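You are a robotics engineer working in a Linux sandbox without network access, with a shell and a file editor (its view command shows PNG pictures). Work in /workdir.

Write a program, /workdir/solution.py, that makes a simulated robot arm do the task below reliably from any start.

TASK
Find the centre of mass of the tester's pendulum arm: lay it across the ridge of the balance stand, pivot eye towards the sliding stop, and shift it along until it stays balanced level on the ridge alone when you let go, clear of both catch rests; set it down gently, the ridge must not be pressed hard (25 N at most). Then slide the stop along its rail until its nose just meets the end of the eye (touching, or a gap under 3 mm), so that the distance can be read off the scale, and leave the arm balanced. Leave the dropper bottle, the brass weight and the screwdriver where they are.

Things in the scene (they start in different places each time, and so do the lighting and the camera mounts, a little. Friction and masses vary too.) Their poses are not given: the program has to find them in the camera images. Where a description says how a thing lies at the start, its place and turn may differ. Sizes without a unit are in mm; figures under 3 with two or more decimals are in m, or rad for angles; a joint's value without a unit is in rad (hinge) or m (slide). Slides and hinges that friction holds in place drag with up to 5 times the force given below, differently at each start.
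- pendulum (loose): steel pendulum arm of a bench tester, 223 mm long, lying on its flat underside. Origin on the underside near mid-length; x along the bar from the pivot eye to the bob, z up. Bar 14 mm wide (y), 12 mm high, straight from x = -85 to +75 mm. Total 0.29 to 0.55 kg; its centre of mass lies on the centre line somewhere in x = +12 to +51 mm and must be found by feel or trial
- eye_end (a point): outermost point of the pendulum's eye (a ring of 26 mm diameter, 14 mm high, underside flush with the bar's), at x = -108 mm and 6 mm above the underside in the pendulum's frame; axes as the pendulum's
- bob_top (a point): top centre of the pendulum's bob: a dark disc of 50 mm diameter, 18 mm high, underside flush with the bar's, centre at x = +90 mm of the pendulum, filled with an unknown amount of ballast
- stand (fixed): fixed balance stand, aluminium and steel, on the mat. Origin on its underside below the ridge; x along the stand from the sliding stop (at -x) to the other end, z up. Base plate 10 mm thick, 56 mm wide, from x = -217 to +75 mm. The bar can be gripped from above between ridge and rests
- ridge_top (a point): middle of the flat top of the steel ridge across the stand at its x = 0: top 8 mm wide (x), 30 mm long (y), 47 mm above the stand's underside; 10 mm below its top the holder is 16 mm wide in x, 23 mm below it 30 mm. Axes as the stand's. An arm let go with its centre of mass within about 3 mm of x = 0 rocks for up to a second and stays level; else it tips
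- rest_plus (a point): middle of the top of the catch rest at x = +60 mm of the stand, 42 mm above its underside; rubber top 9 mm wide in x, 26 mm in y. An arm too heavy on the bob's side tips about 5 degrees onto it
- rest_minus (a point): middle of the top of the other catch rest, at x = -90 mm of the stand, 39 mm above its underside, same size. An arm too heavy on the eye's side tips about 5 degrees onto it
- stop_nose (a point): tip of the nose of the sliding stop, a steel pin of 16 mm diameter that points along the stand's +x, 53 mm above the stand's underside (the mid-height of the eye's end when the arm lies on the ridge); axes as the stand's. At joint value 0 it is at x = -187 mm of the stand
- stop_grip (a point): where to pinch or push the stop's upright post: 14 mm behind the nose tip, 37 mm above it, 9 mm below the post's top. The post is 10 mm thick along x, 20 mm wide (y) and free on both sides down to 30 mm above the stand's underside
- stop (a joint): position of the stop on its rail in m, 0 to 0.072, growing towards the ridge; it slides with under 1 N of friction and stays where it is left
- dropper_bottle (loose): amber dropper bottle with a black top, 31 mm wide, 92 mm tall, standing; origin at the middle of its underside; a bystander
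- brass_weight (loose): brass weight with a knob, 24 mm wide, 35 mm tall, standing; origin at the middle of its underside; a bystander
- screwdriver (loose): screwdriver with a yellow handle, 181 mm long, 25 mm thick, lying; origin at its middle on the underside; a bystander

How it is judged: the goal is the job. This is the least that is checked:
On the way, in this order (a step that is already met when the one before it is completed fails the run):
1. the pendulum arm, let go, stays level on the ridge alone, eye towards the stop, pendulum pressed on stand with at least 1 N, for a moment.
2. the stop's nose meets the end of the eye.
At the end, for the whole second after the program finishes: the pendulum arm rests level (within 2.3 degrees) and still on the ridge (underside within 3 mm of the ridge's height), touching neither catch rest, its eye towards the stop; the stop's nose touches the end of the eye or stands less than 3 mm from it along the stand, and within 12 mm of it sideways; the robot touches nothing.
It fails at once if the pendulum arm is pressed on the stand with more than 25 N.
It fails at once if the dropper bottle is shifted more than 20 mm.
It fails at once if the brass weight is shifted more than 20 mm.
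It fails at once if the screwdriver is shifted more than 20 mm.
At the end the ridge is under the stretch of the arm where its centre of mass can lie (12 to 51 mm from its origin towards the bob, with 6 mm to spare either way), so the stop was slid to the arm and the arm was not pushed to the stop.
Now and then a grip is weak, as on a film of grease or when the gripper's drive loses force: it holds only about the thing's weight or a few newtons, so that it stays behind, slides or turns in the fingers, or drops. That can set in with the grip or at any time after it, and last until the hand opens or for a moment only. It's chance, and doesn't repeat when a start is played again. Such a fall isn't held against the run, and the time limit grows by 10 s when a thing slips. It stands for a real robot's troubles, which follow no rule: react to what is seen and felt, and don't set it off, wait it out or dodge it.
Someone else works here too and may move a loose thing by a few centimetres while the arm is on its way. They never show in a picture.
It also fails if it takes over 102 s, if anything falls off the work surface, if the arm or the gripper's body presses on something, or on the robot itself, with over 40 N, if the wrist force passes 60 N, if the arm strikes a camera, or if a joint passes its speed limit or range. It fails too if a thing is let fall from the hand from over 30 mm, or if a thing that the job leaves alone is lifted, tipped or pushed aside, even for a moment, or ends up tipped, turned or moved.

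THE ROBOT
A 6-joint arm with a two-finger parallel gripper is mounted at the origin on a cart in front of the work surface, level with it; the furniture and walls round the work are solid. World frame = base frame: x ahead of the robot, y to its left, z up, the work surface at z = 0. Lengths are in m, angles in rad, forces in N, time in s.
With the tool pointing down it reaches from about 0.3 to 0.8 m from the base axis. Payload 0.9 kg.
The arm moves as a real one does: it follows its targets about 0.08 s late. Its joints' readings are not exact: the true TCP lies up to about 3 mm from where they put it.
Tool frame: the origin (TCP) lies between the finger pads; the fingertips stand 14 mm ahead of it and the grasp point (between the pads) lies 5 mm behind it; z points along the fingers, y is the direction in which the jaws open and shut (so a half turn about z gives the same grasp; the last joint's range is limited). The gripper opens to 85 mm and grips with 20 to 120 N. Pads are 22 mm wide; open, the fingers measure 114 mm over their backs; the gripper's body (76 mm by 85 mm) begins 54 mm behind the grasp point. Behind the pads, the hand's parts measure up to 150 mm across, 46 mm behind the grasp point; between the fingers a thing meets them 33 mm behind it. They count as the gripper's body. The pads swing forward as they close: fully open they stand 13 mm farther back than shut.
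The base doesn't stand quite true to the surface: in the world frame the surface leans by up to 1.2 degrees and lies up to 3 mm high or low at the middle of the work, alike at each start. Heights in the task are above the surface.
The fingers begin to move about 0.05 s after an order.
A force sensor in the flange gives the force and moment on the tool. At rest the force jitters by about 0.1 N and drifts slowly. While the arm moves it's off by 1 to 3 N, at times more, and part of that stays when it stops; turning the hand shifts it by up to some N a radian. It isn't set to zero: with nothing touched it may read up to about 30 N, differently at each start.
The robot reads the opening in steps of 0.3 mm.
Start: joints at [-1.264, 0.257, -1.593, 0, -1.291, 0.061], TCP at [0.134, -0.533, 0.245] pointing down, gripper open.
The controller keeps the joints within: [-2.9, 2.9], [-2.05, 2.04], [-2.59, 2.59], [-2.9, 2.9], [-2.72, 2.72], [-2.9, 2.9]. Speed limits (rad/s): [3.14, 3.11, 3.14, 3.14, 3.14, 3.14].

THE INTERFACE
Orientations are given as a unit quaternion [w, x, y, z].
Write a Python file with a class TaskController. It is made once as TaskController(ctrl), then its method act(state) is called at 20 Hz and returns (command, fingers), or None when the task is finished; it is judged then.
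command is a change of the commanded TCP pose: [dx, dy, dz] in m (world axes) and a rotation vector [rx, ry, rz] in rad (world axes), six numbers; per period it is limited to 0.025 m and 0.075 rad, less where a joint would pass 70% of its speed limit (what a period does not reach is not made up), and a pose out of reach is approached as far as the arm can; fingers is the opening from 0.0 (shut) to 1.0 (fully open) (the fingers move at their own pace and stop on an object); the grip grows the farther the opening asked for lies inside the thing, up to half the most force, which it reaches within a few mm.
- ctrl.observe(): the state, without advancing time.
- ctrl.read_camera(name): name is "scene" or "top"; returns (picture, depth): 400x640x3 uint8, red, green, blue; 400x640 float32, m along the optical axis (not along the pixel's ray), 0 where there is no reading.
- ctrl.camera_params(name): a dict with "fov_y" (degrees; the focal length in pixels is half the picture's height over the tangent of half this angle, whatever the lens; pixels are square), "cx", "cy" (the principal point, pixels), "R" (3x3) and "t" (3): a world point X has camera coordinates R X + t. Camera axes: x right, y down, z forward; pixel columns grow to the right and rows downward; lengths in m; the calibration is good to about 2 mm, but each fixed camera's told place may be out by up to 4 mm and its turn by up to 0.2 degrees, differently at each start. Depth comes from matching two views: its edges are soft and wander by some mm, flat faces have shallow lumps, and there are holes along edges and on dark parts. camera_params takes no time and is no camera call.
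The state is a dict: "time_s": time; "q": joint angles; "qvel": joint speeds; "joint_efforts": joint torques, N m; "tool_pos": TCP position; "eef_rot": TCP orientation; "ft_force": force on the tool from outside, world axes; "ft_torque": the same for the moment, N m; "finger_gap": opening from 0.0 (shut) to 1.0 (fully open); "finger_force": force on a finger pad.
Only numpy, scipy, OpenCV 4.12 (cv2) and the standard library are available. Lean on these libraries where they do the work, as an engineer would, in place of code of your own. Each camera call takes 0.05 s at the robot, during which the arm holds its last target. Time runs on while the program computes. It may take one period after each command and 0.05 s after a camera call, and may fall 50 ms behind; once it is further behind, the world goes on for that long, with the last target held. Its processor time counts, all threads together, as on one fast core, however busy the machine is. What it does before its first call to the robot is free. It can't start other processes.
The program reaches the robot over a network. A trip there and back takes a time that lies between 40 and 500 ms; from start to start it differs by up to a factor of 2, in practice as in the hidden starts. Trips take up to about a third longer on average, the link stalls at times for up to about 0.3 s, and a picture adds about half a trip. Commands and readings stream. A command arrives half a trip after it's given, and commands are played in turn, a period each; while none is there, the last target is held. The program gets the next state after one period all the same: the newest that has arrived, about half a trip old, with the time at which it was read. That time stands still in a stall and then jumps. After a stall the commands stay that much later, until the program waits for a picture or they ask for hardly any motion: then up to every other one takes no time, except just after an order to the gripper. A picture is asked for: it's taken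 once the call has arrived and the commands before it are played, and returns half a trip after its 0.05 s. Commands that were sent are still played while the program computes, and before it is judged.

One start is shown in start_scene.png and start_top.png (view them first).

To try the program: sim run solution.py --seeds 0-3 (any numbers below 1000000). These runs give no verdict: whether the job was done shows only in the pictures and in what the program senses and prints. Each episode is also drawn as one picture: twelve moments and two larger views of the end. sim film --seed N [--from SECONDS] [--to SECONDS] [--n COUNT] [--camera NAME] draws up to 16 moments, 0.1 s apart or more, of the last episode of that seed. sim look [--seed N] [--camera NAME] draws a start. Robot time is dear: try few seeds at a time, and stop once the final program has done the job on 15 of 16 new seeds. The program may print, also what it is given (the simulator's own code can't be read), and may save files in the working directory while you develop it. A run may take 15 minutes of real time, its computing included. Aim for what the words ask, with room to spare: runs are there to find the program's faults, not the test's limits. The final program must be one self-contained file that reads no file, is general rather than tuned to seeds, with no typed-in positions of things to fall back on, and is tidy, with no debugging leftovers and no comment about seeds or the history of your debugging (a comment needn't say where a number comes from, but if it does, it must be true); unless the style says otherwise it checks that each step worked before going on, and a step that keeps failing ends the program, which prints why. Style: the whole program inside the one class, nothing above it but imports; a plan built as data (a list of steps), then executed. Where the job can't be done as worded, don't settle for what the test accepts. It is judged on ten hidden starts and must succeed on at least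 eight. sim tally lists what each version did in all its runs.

View /workdir/start_scene.png

View /workdir/start_top.png

```bash
cd /workdir; ls -la; sim --help; sim run --help; sim film --help; sim look --help; nproc; python3 -V
```

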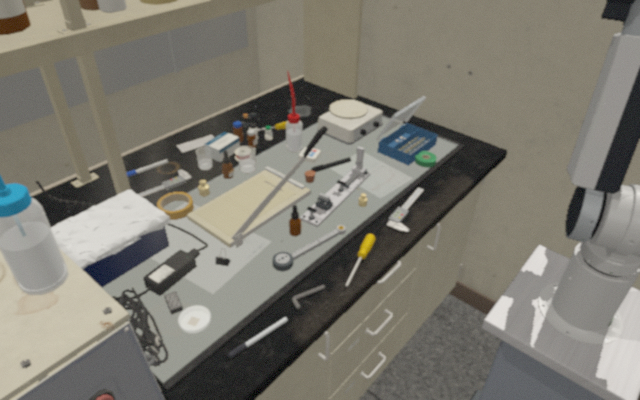

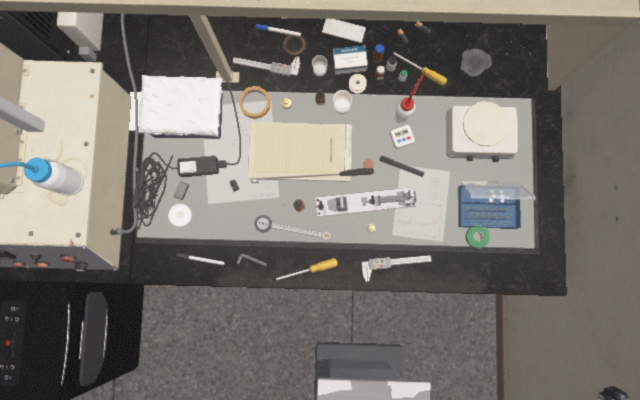

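```text
total 788
drwxr-xr-x  3 agent agent   4096 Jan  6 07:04 .
drwxr-xr-x 23 root  root    4096 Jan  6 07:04 ..
drwxr-xr-x  2 agent agent   4096 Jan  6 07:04 pics
-rw-r--r--  1 agent agent 412500 Jan  1  1970 start_scene.png
-rw-r--r--  1 agent agent 378289 Jan  1  1970 start_top.png
usage: sim [-h] {run,look,film,tally} ...

positional arguments:
  {run,look,film,tally}

options:
  -h, --help            show this help message and exit
usage: sim run [-h] [--seeds SEEDS] [--film] program

positional arguments:
  program

options:
  -h, --help     show this help message and exit
  --seeds SEEDS
  --film
usage: sim film [-h] [--seed SEED] [--from START] [--to STOP] [--n N]
                [--camera CAMERA]

options:
  -h, --help       show this help message and exit
  --seed SEED
  --from START
  --to STOP
  --n N
  --camera CAMERA
usage: sim look [-h] [--seed SEED] [--camera CAMERA]

options:
  -h, --help       show this help message and exit
  --seed SEED
  --camera CAMERA
4
Python 3.13.15
```

```bash
cd /workdir; mkdir -p data; cat > probe.py <<'E'
import numpy as np, pickle, time, os
class TaskController:
    def __init__(s, ctrl):
        s.c=ctrl
    def act(s, st):
        d={'st':st}
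        for n in ('top','scene'):
            d[n]=[]
            for i in range(4):
                d[n].append(s.c.read_camera(n)); print(n,s.c.observe()['time_s'])
            d[n+'_p']=s.c.camera_params(n)
        k=len(os.listdir('/workdir/data'))
        pickle.dump(d,open('/workdir/data/d%02d.pkl'%k,'wb'))
        print(st,d['top_p'],d['scene_p'])
        return None
E
sim run probe.py --seeds 0-5; ls data pics; python3 -c "import matplotlib; print(matplotlib.__version__)"
```

```text
seed 0: ran (3.25 s)
  peaks (forces smoothed over 0.04 s; joint_speed as a share of its limit): {'wrist_N': 0.07, 'joint_speed': 0.0}
  printed:
    top 0.1917
    top 0.425
    top 0.6667
    top 0.9083
    scene 1.1583
    scene 1.3917
    scene 1.6417
    scene 1.8917
    {'time_s': 0.0, 'q': array([-1.26440482e+00,  2.57648239e-01, -1.59393786e+00,  7.51148195e-05,
           -1.29110080e+00,  6.05784538e-02]), 'qvel': array([ 0.0016319 , -0.00091233, -0.00293088, -0.00057592, -0.00291062,
           -0.00040266]), 'joint_efforts': array([-8.81724771e-02, -2.02771678e+01,  1.67903302e+01, -6.48991652e-01,
           -3.14614592e-03,  1.90978490e-02]), 'tool_pos': array([ 0.13377656, -0.53320417,  0.24475425]), 'eef_rot': array([-3.39542249e-04,  7.88455607e-01, -6.15091420e-01, -4.30533312e-04]), 'ft_force': array([ 2.70986865,  4.95225488, -8.27868902]), 'ft_torque': array([ 0.1721742 , -0.01592992,  0.04794725]), 'finger_force': 0.0, 'finger_gap': 0.9984074941451989} {'fov_y': 40.03287221308424, 'cx': 325.73064345948126, 'cy': 206.76765855744665, 'R': array([[ 0.00407044, -0.99997981, -0.00487924],
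           [-0.9911283 , -0.00338612, -0.13286547],
           [ 0.13284626,  0.00537677, -0.99112207]]), 't': array([0.14892968, 0.63900352, 1.5092282 ])} {'fov_y': 45.00037328899345, 'cx': 324.75524057875833, 'cy': 196.50470870353797, 'R': array([[-0.79529426, -0.60559081, -0.02769124],
           [-0.35614235,  0.50369405, -0.78705459],
           [ 0.49058095, -0.61607798, -0.61626152]]), 't': array([0.55352879, 0.21625437, 1.05135042])}
seed 1: ran (3.32 s)
  peaks (forces smoothed over 0.04 s; joint_speed as a share of its limit): {'wrist_N': 0.07, 'joint_speed': 0.0}
  printed:
    top 0.1917
    top 0.425
    top 0.675
    top 0.9083
    scene 1.175
    scene 1.4333
    scene 1.7
    scene 1.95
    {'time_s': 0.0, 'q': array([-1.26439471e+00,  2.57657504e-01, -1.59395196e+00,  6.50520029e-05,
           -1.29109795e+00,  6.06051937e-02]), 'qvel': array([-0.00046183,  0.00056361, -0.00248432,  0.00055818,  0.00291559,
            0.00223916]), 'joint_efforts': array([ -0.07781025, -20.33982817,  16.8139804 ,  -0.6418953 ,
             0.04965748,   0.04448248]), 'tool_pos': array([ 0.13377767, -0.53319869,  0.24474335]), 'eef_rot': array([-3.41354517e-04,  7.88451344e-01, -6.15096875e-01, -4.41729095e-04]), 'ft_force': array([ 0.66671523, -4.90373391, -2.13969878]), 'ft_torque': array([0.02118291, 0.0019295 , 0.01901845]), 'finger_force': 0.0, 'finger_gap': 0.9984074941451989} {'fov_y': 40.03287221308424, 'cx': 325.73064345948126, 'cy': 206.76765855744665, 'R': array([[-1.92886366e-02, -9.99811136e-01, -2.37506231e-03],
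           [-9.93592016e-01,  1.94331520e-02, -1.11342974e-01],
           [ 1.11368101e-01,  2.12188776e-04, -9.93779201e-01]]), 't': array([0.14365504, 0.60490539, 1.52025493])} {'fov_y': 45.00037328899345, 'cx': 324.75524057875833, 'cy': 196.50470870353797, 'R': array([[-0.7682984 , -0.64000047, -0.01081512],
           [-0.38860334,  0.47979776, -0.78662669],
           [ 0.50863052, -0.60016124, -0.61733417]]), 't': array([0.59266945, 0.237988  , 1.04412918])}
seed 2: ran (3.63 s)
  peaks (forces smoothed over 0.04 s; joint_speed as a share of its limit): {'wrist_N': 0.07, 'joint_speed': 0.0}
  printed:
    top 0.2
    top 0.475
    top 0.775
    top 1.075
    scene 1.3667
    scene 1.65
    scene 1.9417
    scene 2.25
    {'time_s': 0.0, 'q': array([-1.26438111e+00,  2.57657850e-01, -1.59394546e+00,  7.41720890e-05,
           -1.29110894e+00,  6.06133042e-02]), 'qvel': array([-0.0008394 , -0.00132674,  0.00202652,  0.00177659,  0.00144853,
           -0.00262895]), 'joint_efforts': array([-8.80008159e-02, -2.03819491e+01,  1.67884628e+01, -6.49944250e-01,
            1.18973987e-03, -3.44367251e-02]), 'tool_pos': array([ 0.1337872 , -0.53319551,  0.24474565]), 'eef_rot': array([-3.46332859e-04,  7.88452258e-01, -6.15095702e-01, -4.41247517e-04]), 'ft_force': array([-0.20489961, -1.7184942 , -7.1531432 ]), 'ft_torque': array([ 0.02981648, -0.10811446,  0.02664212]), 'finger_force': 0.0, 'finger_gap': 0.9984074941451989} {'fov_y': 40.03287221308424, 'cx': 325.73064345948126, 'cy': 206.76765855744665, 'R': array([[-0.02889976, -0.99950003, -0.01282544],
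           [-0.99122543,  0.03031145, -0.12865989],
           [ 0.12898432,  0.00899467, -0.99160584]]), 't': array([0.15742995, 0.6179693 , 1.53639962])} {'fov_y': 45.00037328899345, 'cx': 324.75524057875833, 'cy': 196.50470870353797, 'R': array([[-0.77424016, -0.63287285, -0.00491157],
           [-0.38921937,  0.48225162, -0.78481951],
           [ 0.49905957, -0.60572711, -0.61970495]]), 't': array([0.5540115 , 0.24083662, 1.05252206])}
seed 3: ran (3.18 s)
  peaks (forces smoothed over 0.04 s; joint_speed as a share of its limit): {'wrist_N': 0.07, 'joint_speed': 0.0}
  printed:
    top 0.1667
    top 0.4
    top 0.625
    top 0.875
    scene 1.1167
    scene 1.3583
    scene 1.5833
    scene 1.825
    {'time_s': 0.0, 'q': array([-1.26439091e+00,  2.57656031e-01, -1.59395556e+00,  7.30232252e-05,
           -1.29108434e+00,  6.05998669e-02]), 'qvel': array([-0.00133802,  0.00154265,  0.0004325 ,  0.00237929, -0.00098418,
           -0.00191794]), 'joint_efforts': array([-1.27994811e-01, -2.04527166e+01,  1.67776976e+01, -5.96334798e-01,
            2.37387100e-02, -6.86852973e-03]), 'tool_pos': array([ 0.13378257, -0.53319981,  0.2447422 ]), 'eef_rot': array([-3.41260682e-04,  7.88453476e-01, -6.15094148e-01, -4.34827362e-04]), 'ft_force': array([2.39300901, 0.11582069, 0.46849428]), 'ft_torque': array([-0.01071237, -0.029361  ,  0.02613365]), 'finger_force': 0.0, 'finger_gap': 0.9984074941451989} {'fov_y': 40.03287221308424, 'cx': 325.73064345948126, 'cy': 206.76765855744665, 'R': array([[-0.01249139, -0.9998585 , -0.01126716],
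           [-0.99295694,  0.01373125, -0.11767739],
           [ 0.11781545,  0.00971786, -0.99298796]]), 't': array([0.14772246, 0.61798953, 1.53680323])} {'fov_y': 45.00037328899345, 'cx': 324.75524057875833, 'cy': 196.50470870353797, 'R': array([[-0.76296847, -0.64633441,  0.01144298],
           [-0.40644065,  0.46586934, -0.78598458],
           [ 0.50267795, -0.60433234, -0.6181402 ]]), 't': array([0.56594624, 0.25777816, 1.05490379])}
seed 4: ran (4.33 s)
  peaks (forces smoothed over 0.04 s; joint_speed as a share of its limit): {'wrist_N': 0.07, 'joint_speed': 0.0}
  printed:
    top 0.275
    top 0.6417
    top 1.0167
    top 1.4
    scene 1.7667
    scene 2.1417
    scene 2.525
    scene 2.925
    {'time_s': 0.0, 'q': array([-1.26439233e+00,  2.57657929e-01, -1.59394831e+00,  8.11293274e-05,
           -1.29109584e+00,  6.05991778e-02]), 'qvel': array([-0.00021304,  0.00074685, -0.00076004, -0.00066729, -0.0017835 ,
            0.00031756]), 'joint_efforts': array([ -0.09633425, -20.41902473,  16.77748356,  -0.63099475,
            -0.04154449,  -0.02616469]), 'tool_pos': array([ 0.13378386, -0.53319886,  0.24474402]), 'eef_rot': array([-3.46213718e-04,  7.88452560e-01, -6.15095318e-01, -4.35157662e-04]), 'ft_force': array([-6.09792206, -0.62413108, -1.7789368 ]), 'ft_torque': array([-0.03071758,  0.16627694,  0.0639704 ]), 'finger_force': 0.0, 'finger_gap': 0.9984074941451989} {'fov_y': 40.03287221308424, 'cx': 325.73064345948126, 'cy': 206.76765855744665, 'R': array([[-0.03144077, -0.99950068, -0.00314085],
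           [-0.99045353,  0.03157783, -0.13418141],
           [ 0.13421359, -0.0011079 , -0.99095181]]), 't': array([0.1486664 , 0.63947247, 1.50328808])} {'fov_y': 45.00037328899345, 'cx': 324.75524057875833, 'cy': 196.50470870353797, 'R': array([[-0.77616836, -0.63052487, -0.00103075],
           [-0.39255044,  0.48450276, -0.78176801],
           [ 0.49342358, -0.60637898, -0.62356853]]), 't': array([0.57498964, 0.24248118, 1.07110975])}
seed 5: ran (3.37 s)
  peaks (forces smoothed over 0.04 s; joint_speed as a share of its limit): {'wrist_N': 0.07, 'joint_speed': 0.0}
  printed:
    top 0.1833
    top 0.4417
    top 0.6833
    top 0.95
    scene 1.2167
    scene 1.4583
    scene 1.725
    scene 1.9833
    {'time_s': 0.0, 'q': array([-1.26439015e+00,  2.57647210e-01, -1.59395094e+00,  5.76065478e-05,
           -1.29109392e+00,  6.05864752e-02]), 'qvel': array([ 0.00094059,  0.00322527, -0.00137494, -0.00201815,  0.00054709,
           -0.00045026]), 'joint_efforts': array([ -0.09160768, -20.50660364,  16.72962198,  -0.60897049,
            -0.0543696 ,   0.02223068]), 'tool_pos': array([ 0.13377869, -0.5332006 ,  0.24474977]), 'eef_rot': array([-3.34065581e-04,  7.88459141e-01, -6.15086888e-01, -4.37429514e-04]), 'ft_force': array([ 1.0266971 , -5.78607713, -1.16987824]), 'ft_torque': array([-0.40493454, -0.03704211, -0.18394758]), 'finger_force': 0.0, 'finger_gap': 0.9984074941451989} {'fov_y': 40.03287221308424, 'cx': 325.73064345948126, 'cy': 206.76765855744665, 'R': array([[-0.01840662, -0.99981281, -0.00596173],
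           [-0.99012356,  0.01905646, -0.1388963 ],
           [ 0.13898391,  0.00334624, -0.99028899]]), 't': array([0.14750281, 0.62641194, 1.53229172])} {'fov_y': 45.00037328899345, 'cx': 324.75524057875833, 'cy': 196.50470870353797, 'R': array([[-0.77058701, -0.63709706, -0.01740655],
           [-0.36887167,  0.46810019, -0.8030043 ],
           [ 0.51973969, -0.6123639 , -0.59571899]]), 't': array([0.59388265, 0.25236374, 1.04537655])}
6 run
data:
d00.pkl
d01.pkl
d02.pkl
d03.pkl
d04.pkl
d05.pkl

pics:
Traceback (most recent call last):
  File "<string>", line 1, in <module>
    import matplotlib; print(matplotlib.__version__)
    ^^^^^^^^^^^^^^^^^
ModuleNotFoundError: No module named 'matplotlib'
```

```bash
cd /workdir; cat > v.py <<'E'
import pickle,numpy as np,cv2
def cloud(dep,p):
    f=200/np.tan(np.radians(p['fov_y'])/2)
    v,u=np.mgrid[:400,:640]
    P=np.stack([(u-p['cx'])/f*dep,(v-p['cy'])/f*dep,dep],-1)
    return (P-p['t'])@p['R']
if __name__=='__main__':
  rows=[]
  for k in range(6):
    d=pickle.load(open('data/d%02d.pkl'%k,'rb'))
    im=np.mean([a for a,b in d['top']],0).astype(np.uint8)
    D=np.array([b for a,b in d['top']]);n=(D>0).sum(0);dep=D.sum(0)/np.maximum(n,1)
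    W=cloud(dep,d['top_p'])
    h=cv2.applyColorMap(np.clip((W[...,2]+.01)/.08*255,0,255).astype(np.uint8),cv2.COLORMAP_TURBO);h[n==0]=0
    sl=np.s_[160:290,220:460]
    rows.append(np.hstack([cv2.resize(im[sl][...,::-1],None,fx=4,fy=4,interpolation=cv2.INTER_CUBIC),cv2.resize(h[sl],None,fx=4,fy=4,interpolation=cv2.INTER_NEAREST)]))
    print(W[160,220],W[280,460], np.median(D.std(0)[sl]))
  cv2.imwrite('a.png',np.vstack(rows[:3]));cv2.imwrite('b.png',np.vstack(rows[3:]))
E
python3 v.py; sim look --seed 0; ls pics
```

View /workdir/a.png

View /workdir/b.png

```text
[0.77898399 0.46050312 0.01363535] [ 0.43479561 -0.2328038  -0.00239453] 0.0031864978
[0.76268439 0.44661139 0.0284173 ] [0.43442309 0.12428136 1.6004149 ] 0.0032817908
[0.7514802  0.4348619  0.01700634] [0.43449217 0.13155011 1.57849089] 0.0032384722
[0.77299739 0.44639546 0.02346438] [ 0.39770187 -0.35182716 -0.47917298] 0.0032406943
[0.78145981 0.44851317 0.00504903] [ 0.41381224 -0.24961216 -0.0035543 ] 0.003263976
[0.79646909 0.43261162 0.00636984] [ 0.42750921 -0.24838922 -0.00724715] 0.003161159
picture: /workdir/pics/look_1.png
look_1.png
```

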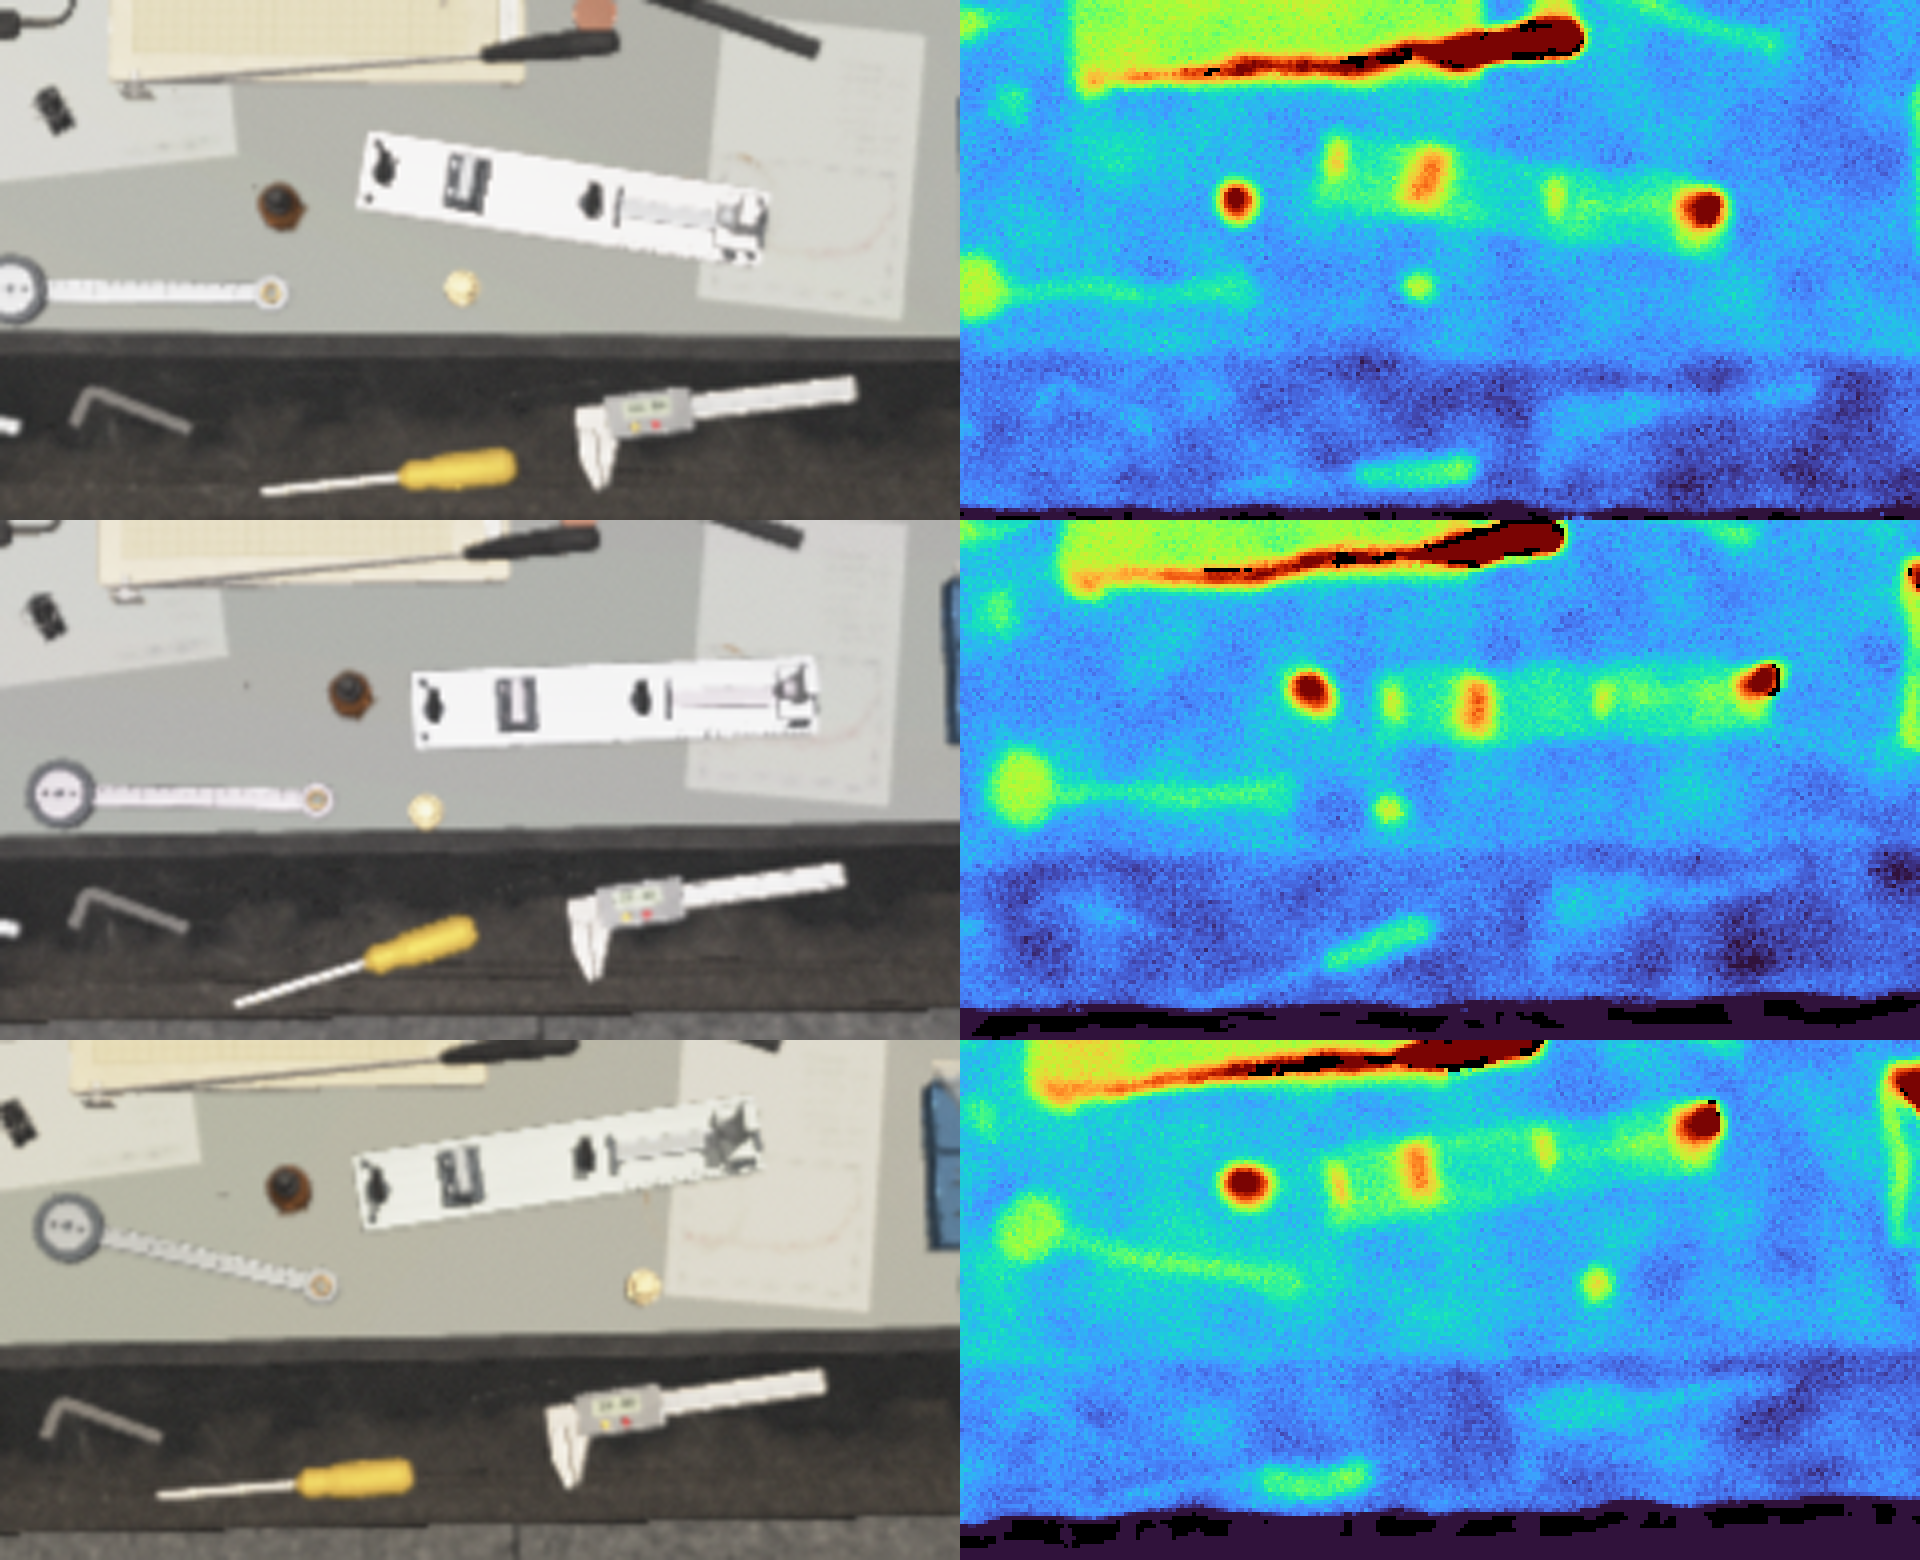

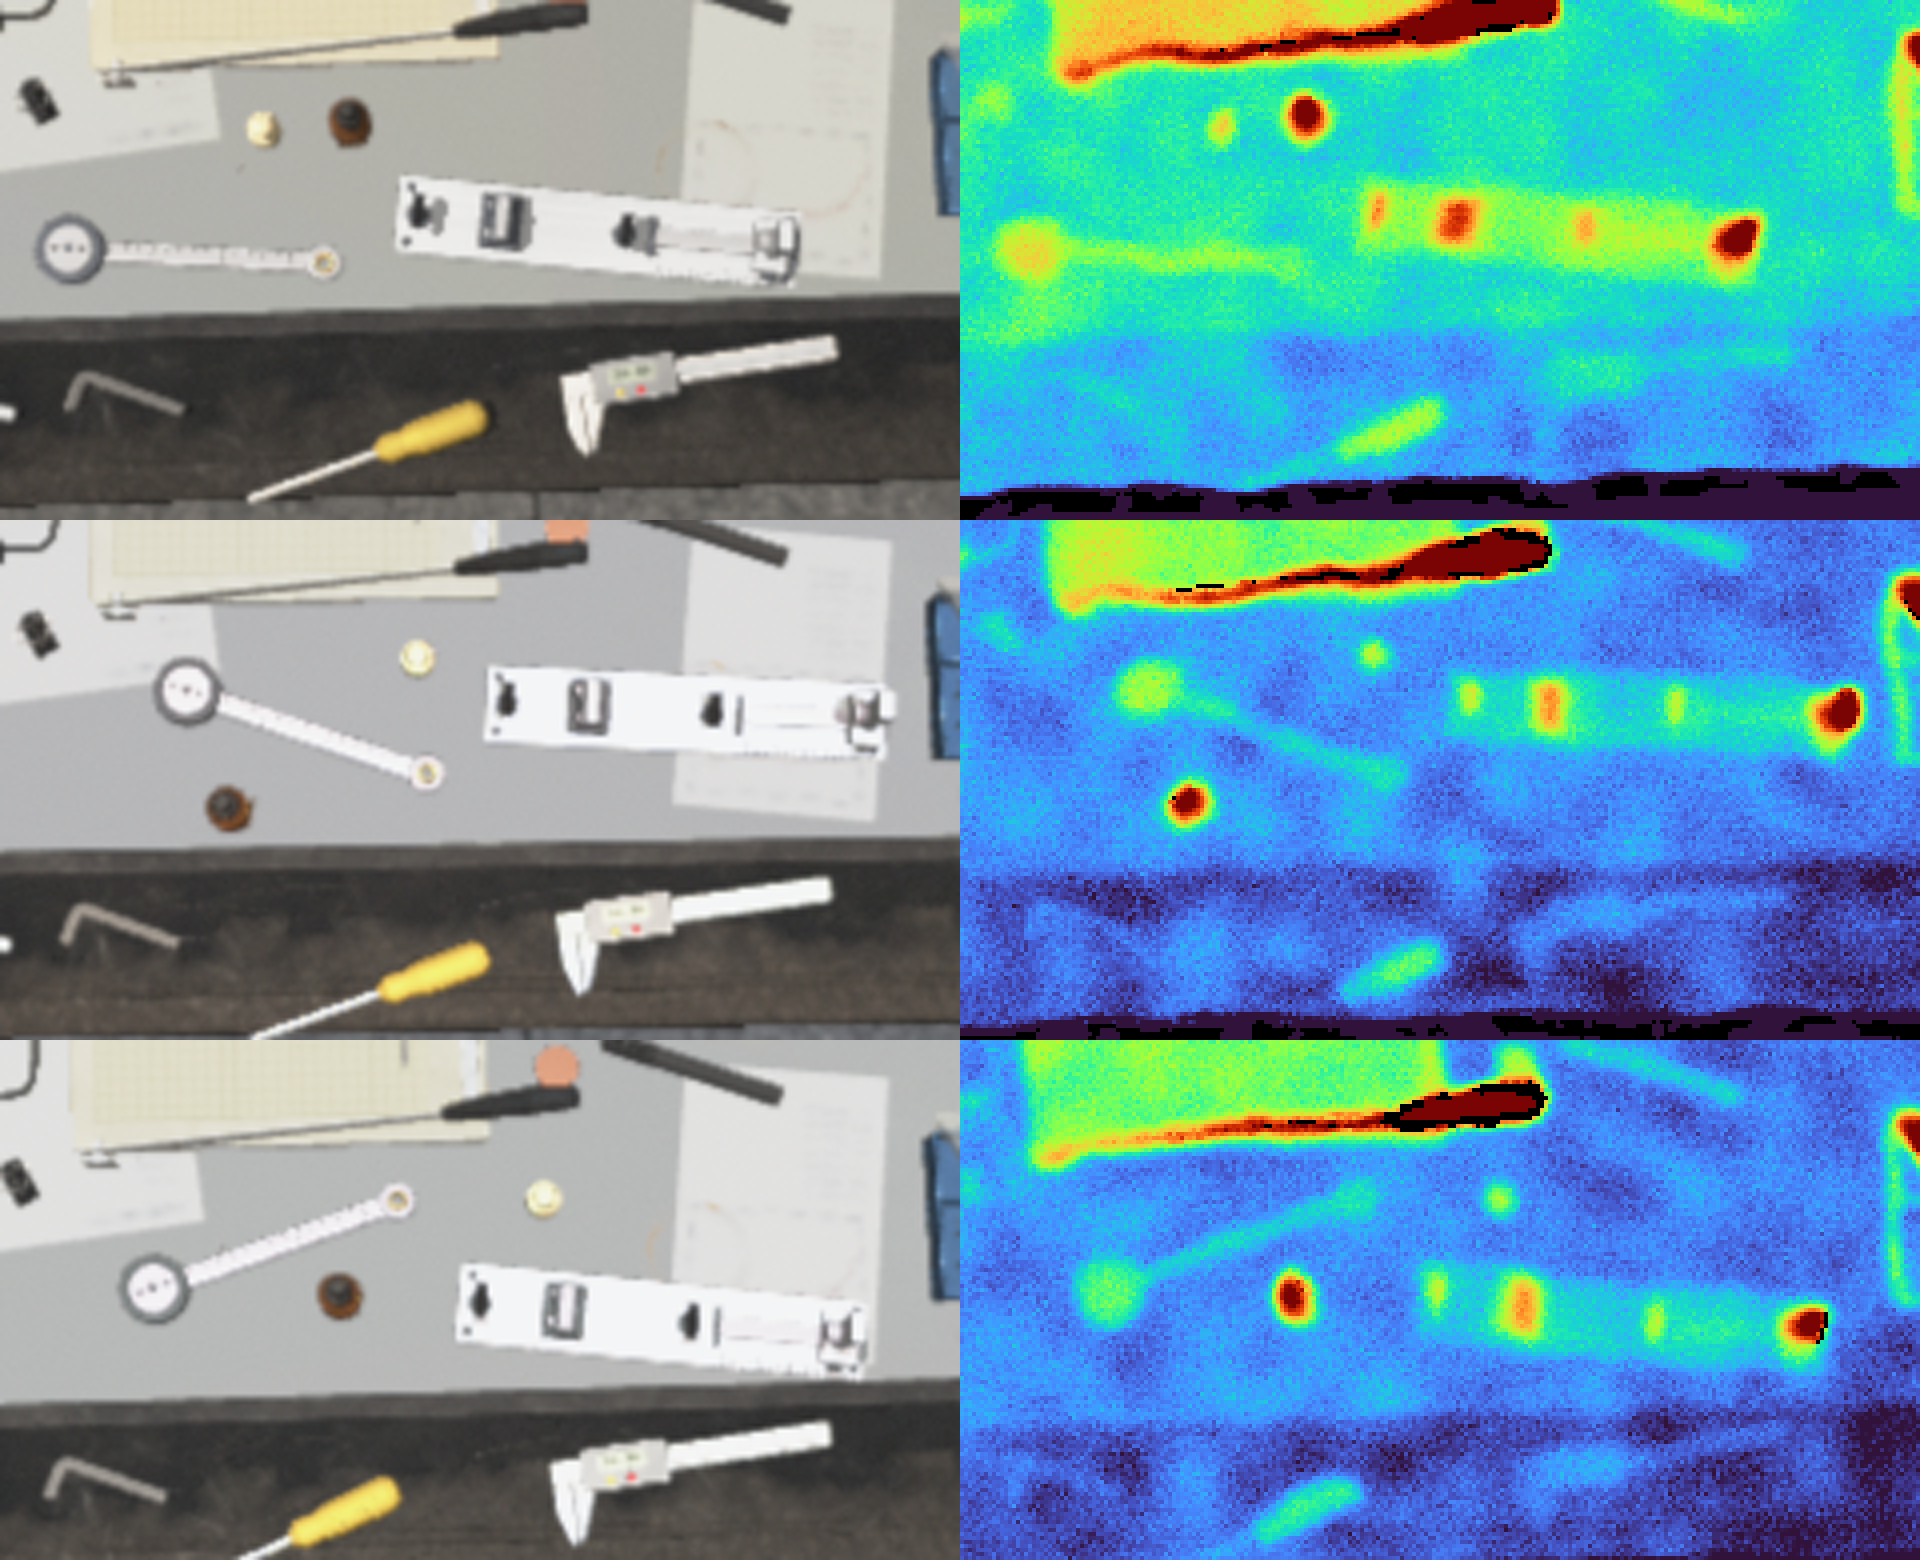

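```bash
cd /workdir; cat > v2.py <<'E'
from v import *
rows=[]
for k in (0,3,5):
    d=pickle.load(open('data/d%02d.pkl'%k,'rb'))
    im=np.mean([a for a,b in d['scene']],0).astype(np.uint8)
    D=np.array([b for a,b in d['scene']]);n=(D>0).sum(0);dep=D.sum(0)/np.maximum(n,1)
    W=cloud(dep,d['scene_p'])
    h=cv2.applyColorMap(np.clip((W[...,2]+.01)/.08*255,0,255).astype(np.uint8),cv2.COLORMAP_TURBO);h[n==0]=0
    sl=np.s_[130:290,230:430]
    rows.append(np.hstack([cv2.resize(im[sl][...,::-1],None,fx=4,fy=4,interpolation=cv2.INTER_CUBIC),cv2.resize(h[sl],None,fx=4,fy=4,interpolation=cv2.INTER_NEAREST)]))
    for c in('top','scene'):p=d[c+'_p'];print(-p['t']@p['R'])
cv2.imwrite('a.png',np.vstack(rows))
E
python3 v2.py
```

View /workdir/a.png

View /workdir/pics/look_1.png

```text
[0.43223294 0.14297564 1.58145754]
[0.00146313 0.87399975 0.8334387 ]
[0.41892511 0.12480029 1.60502981]
[-0.00259497  0.87201613  0.84398747]
[0.43628026 0.1300645  1.57595829]
[0.01296405 0.8945609  0.85806704]
```

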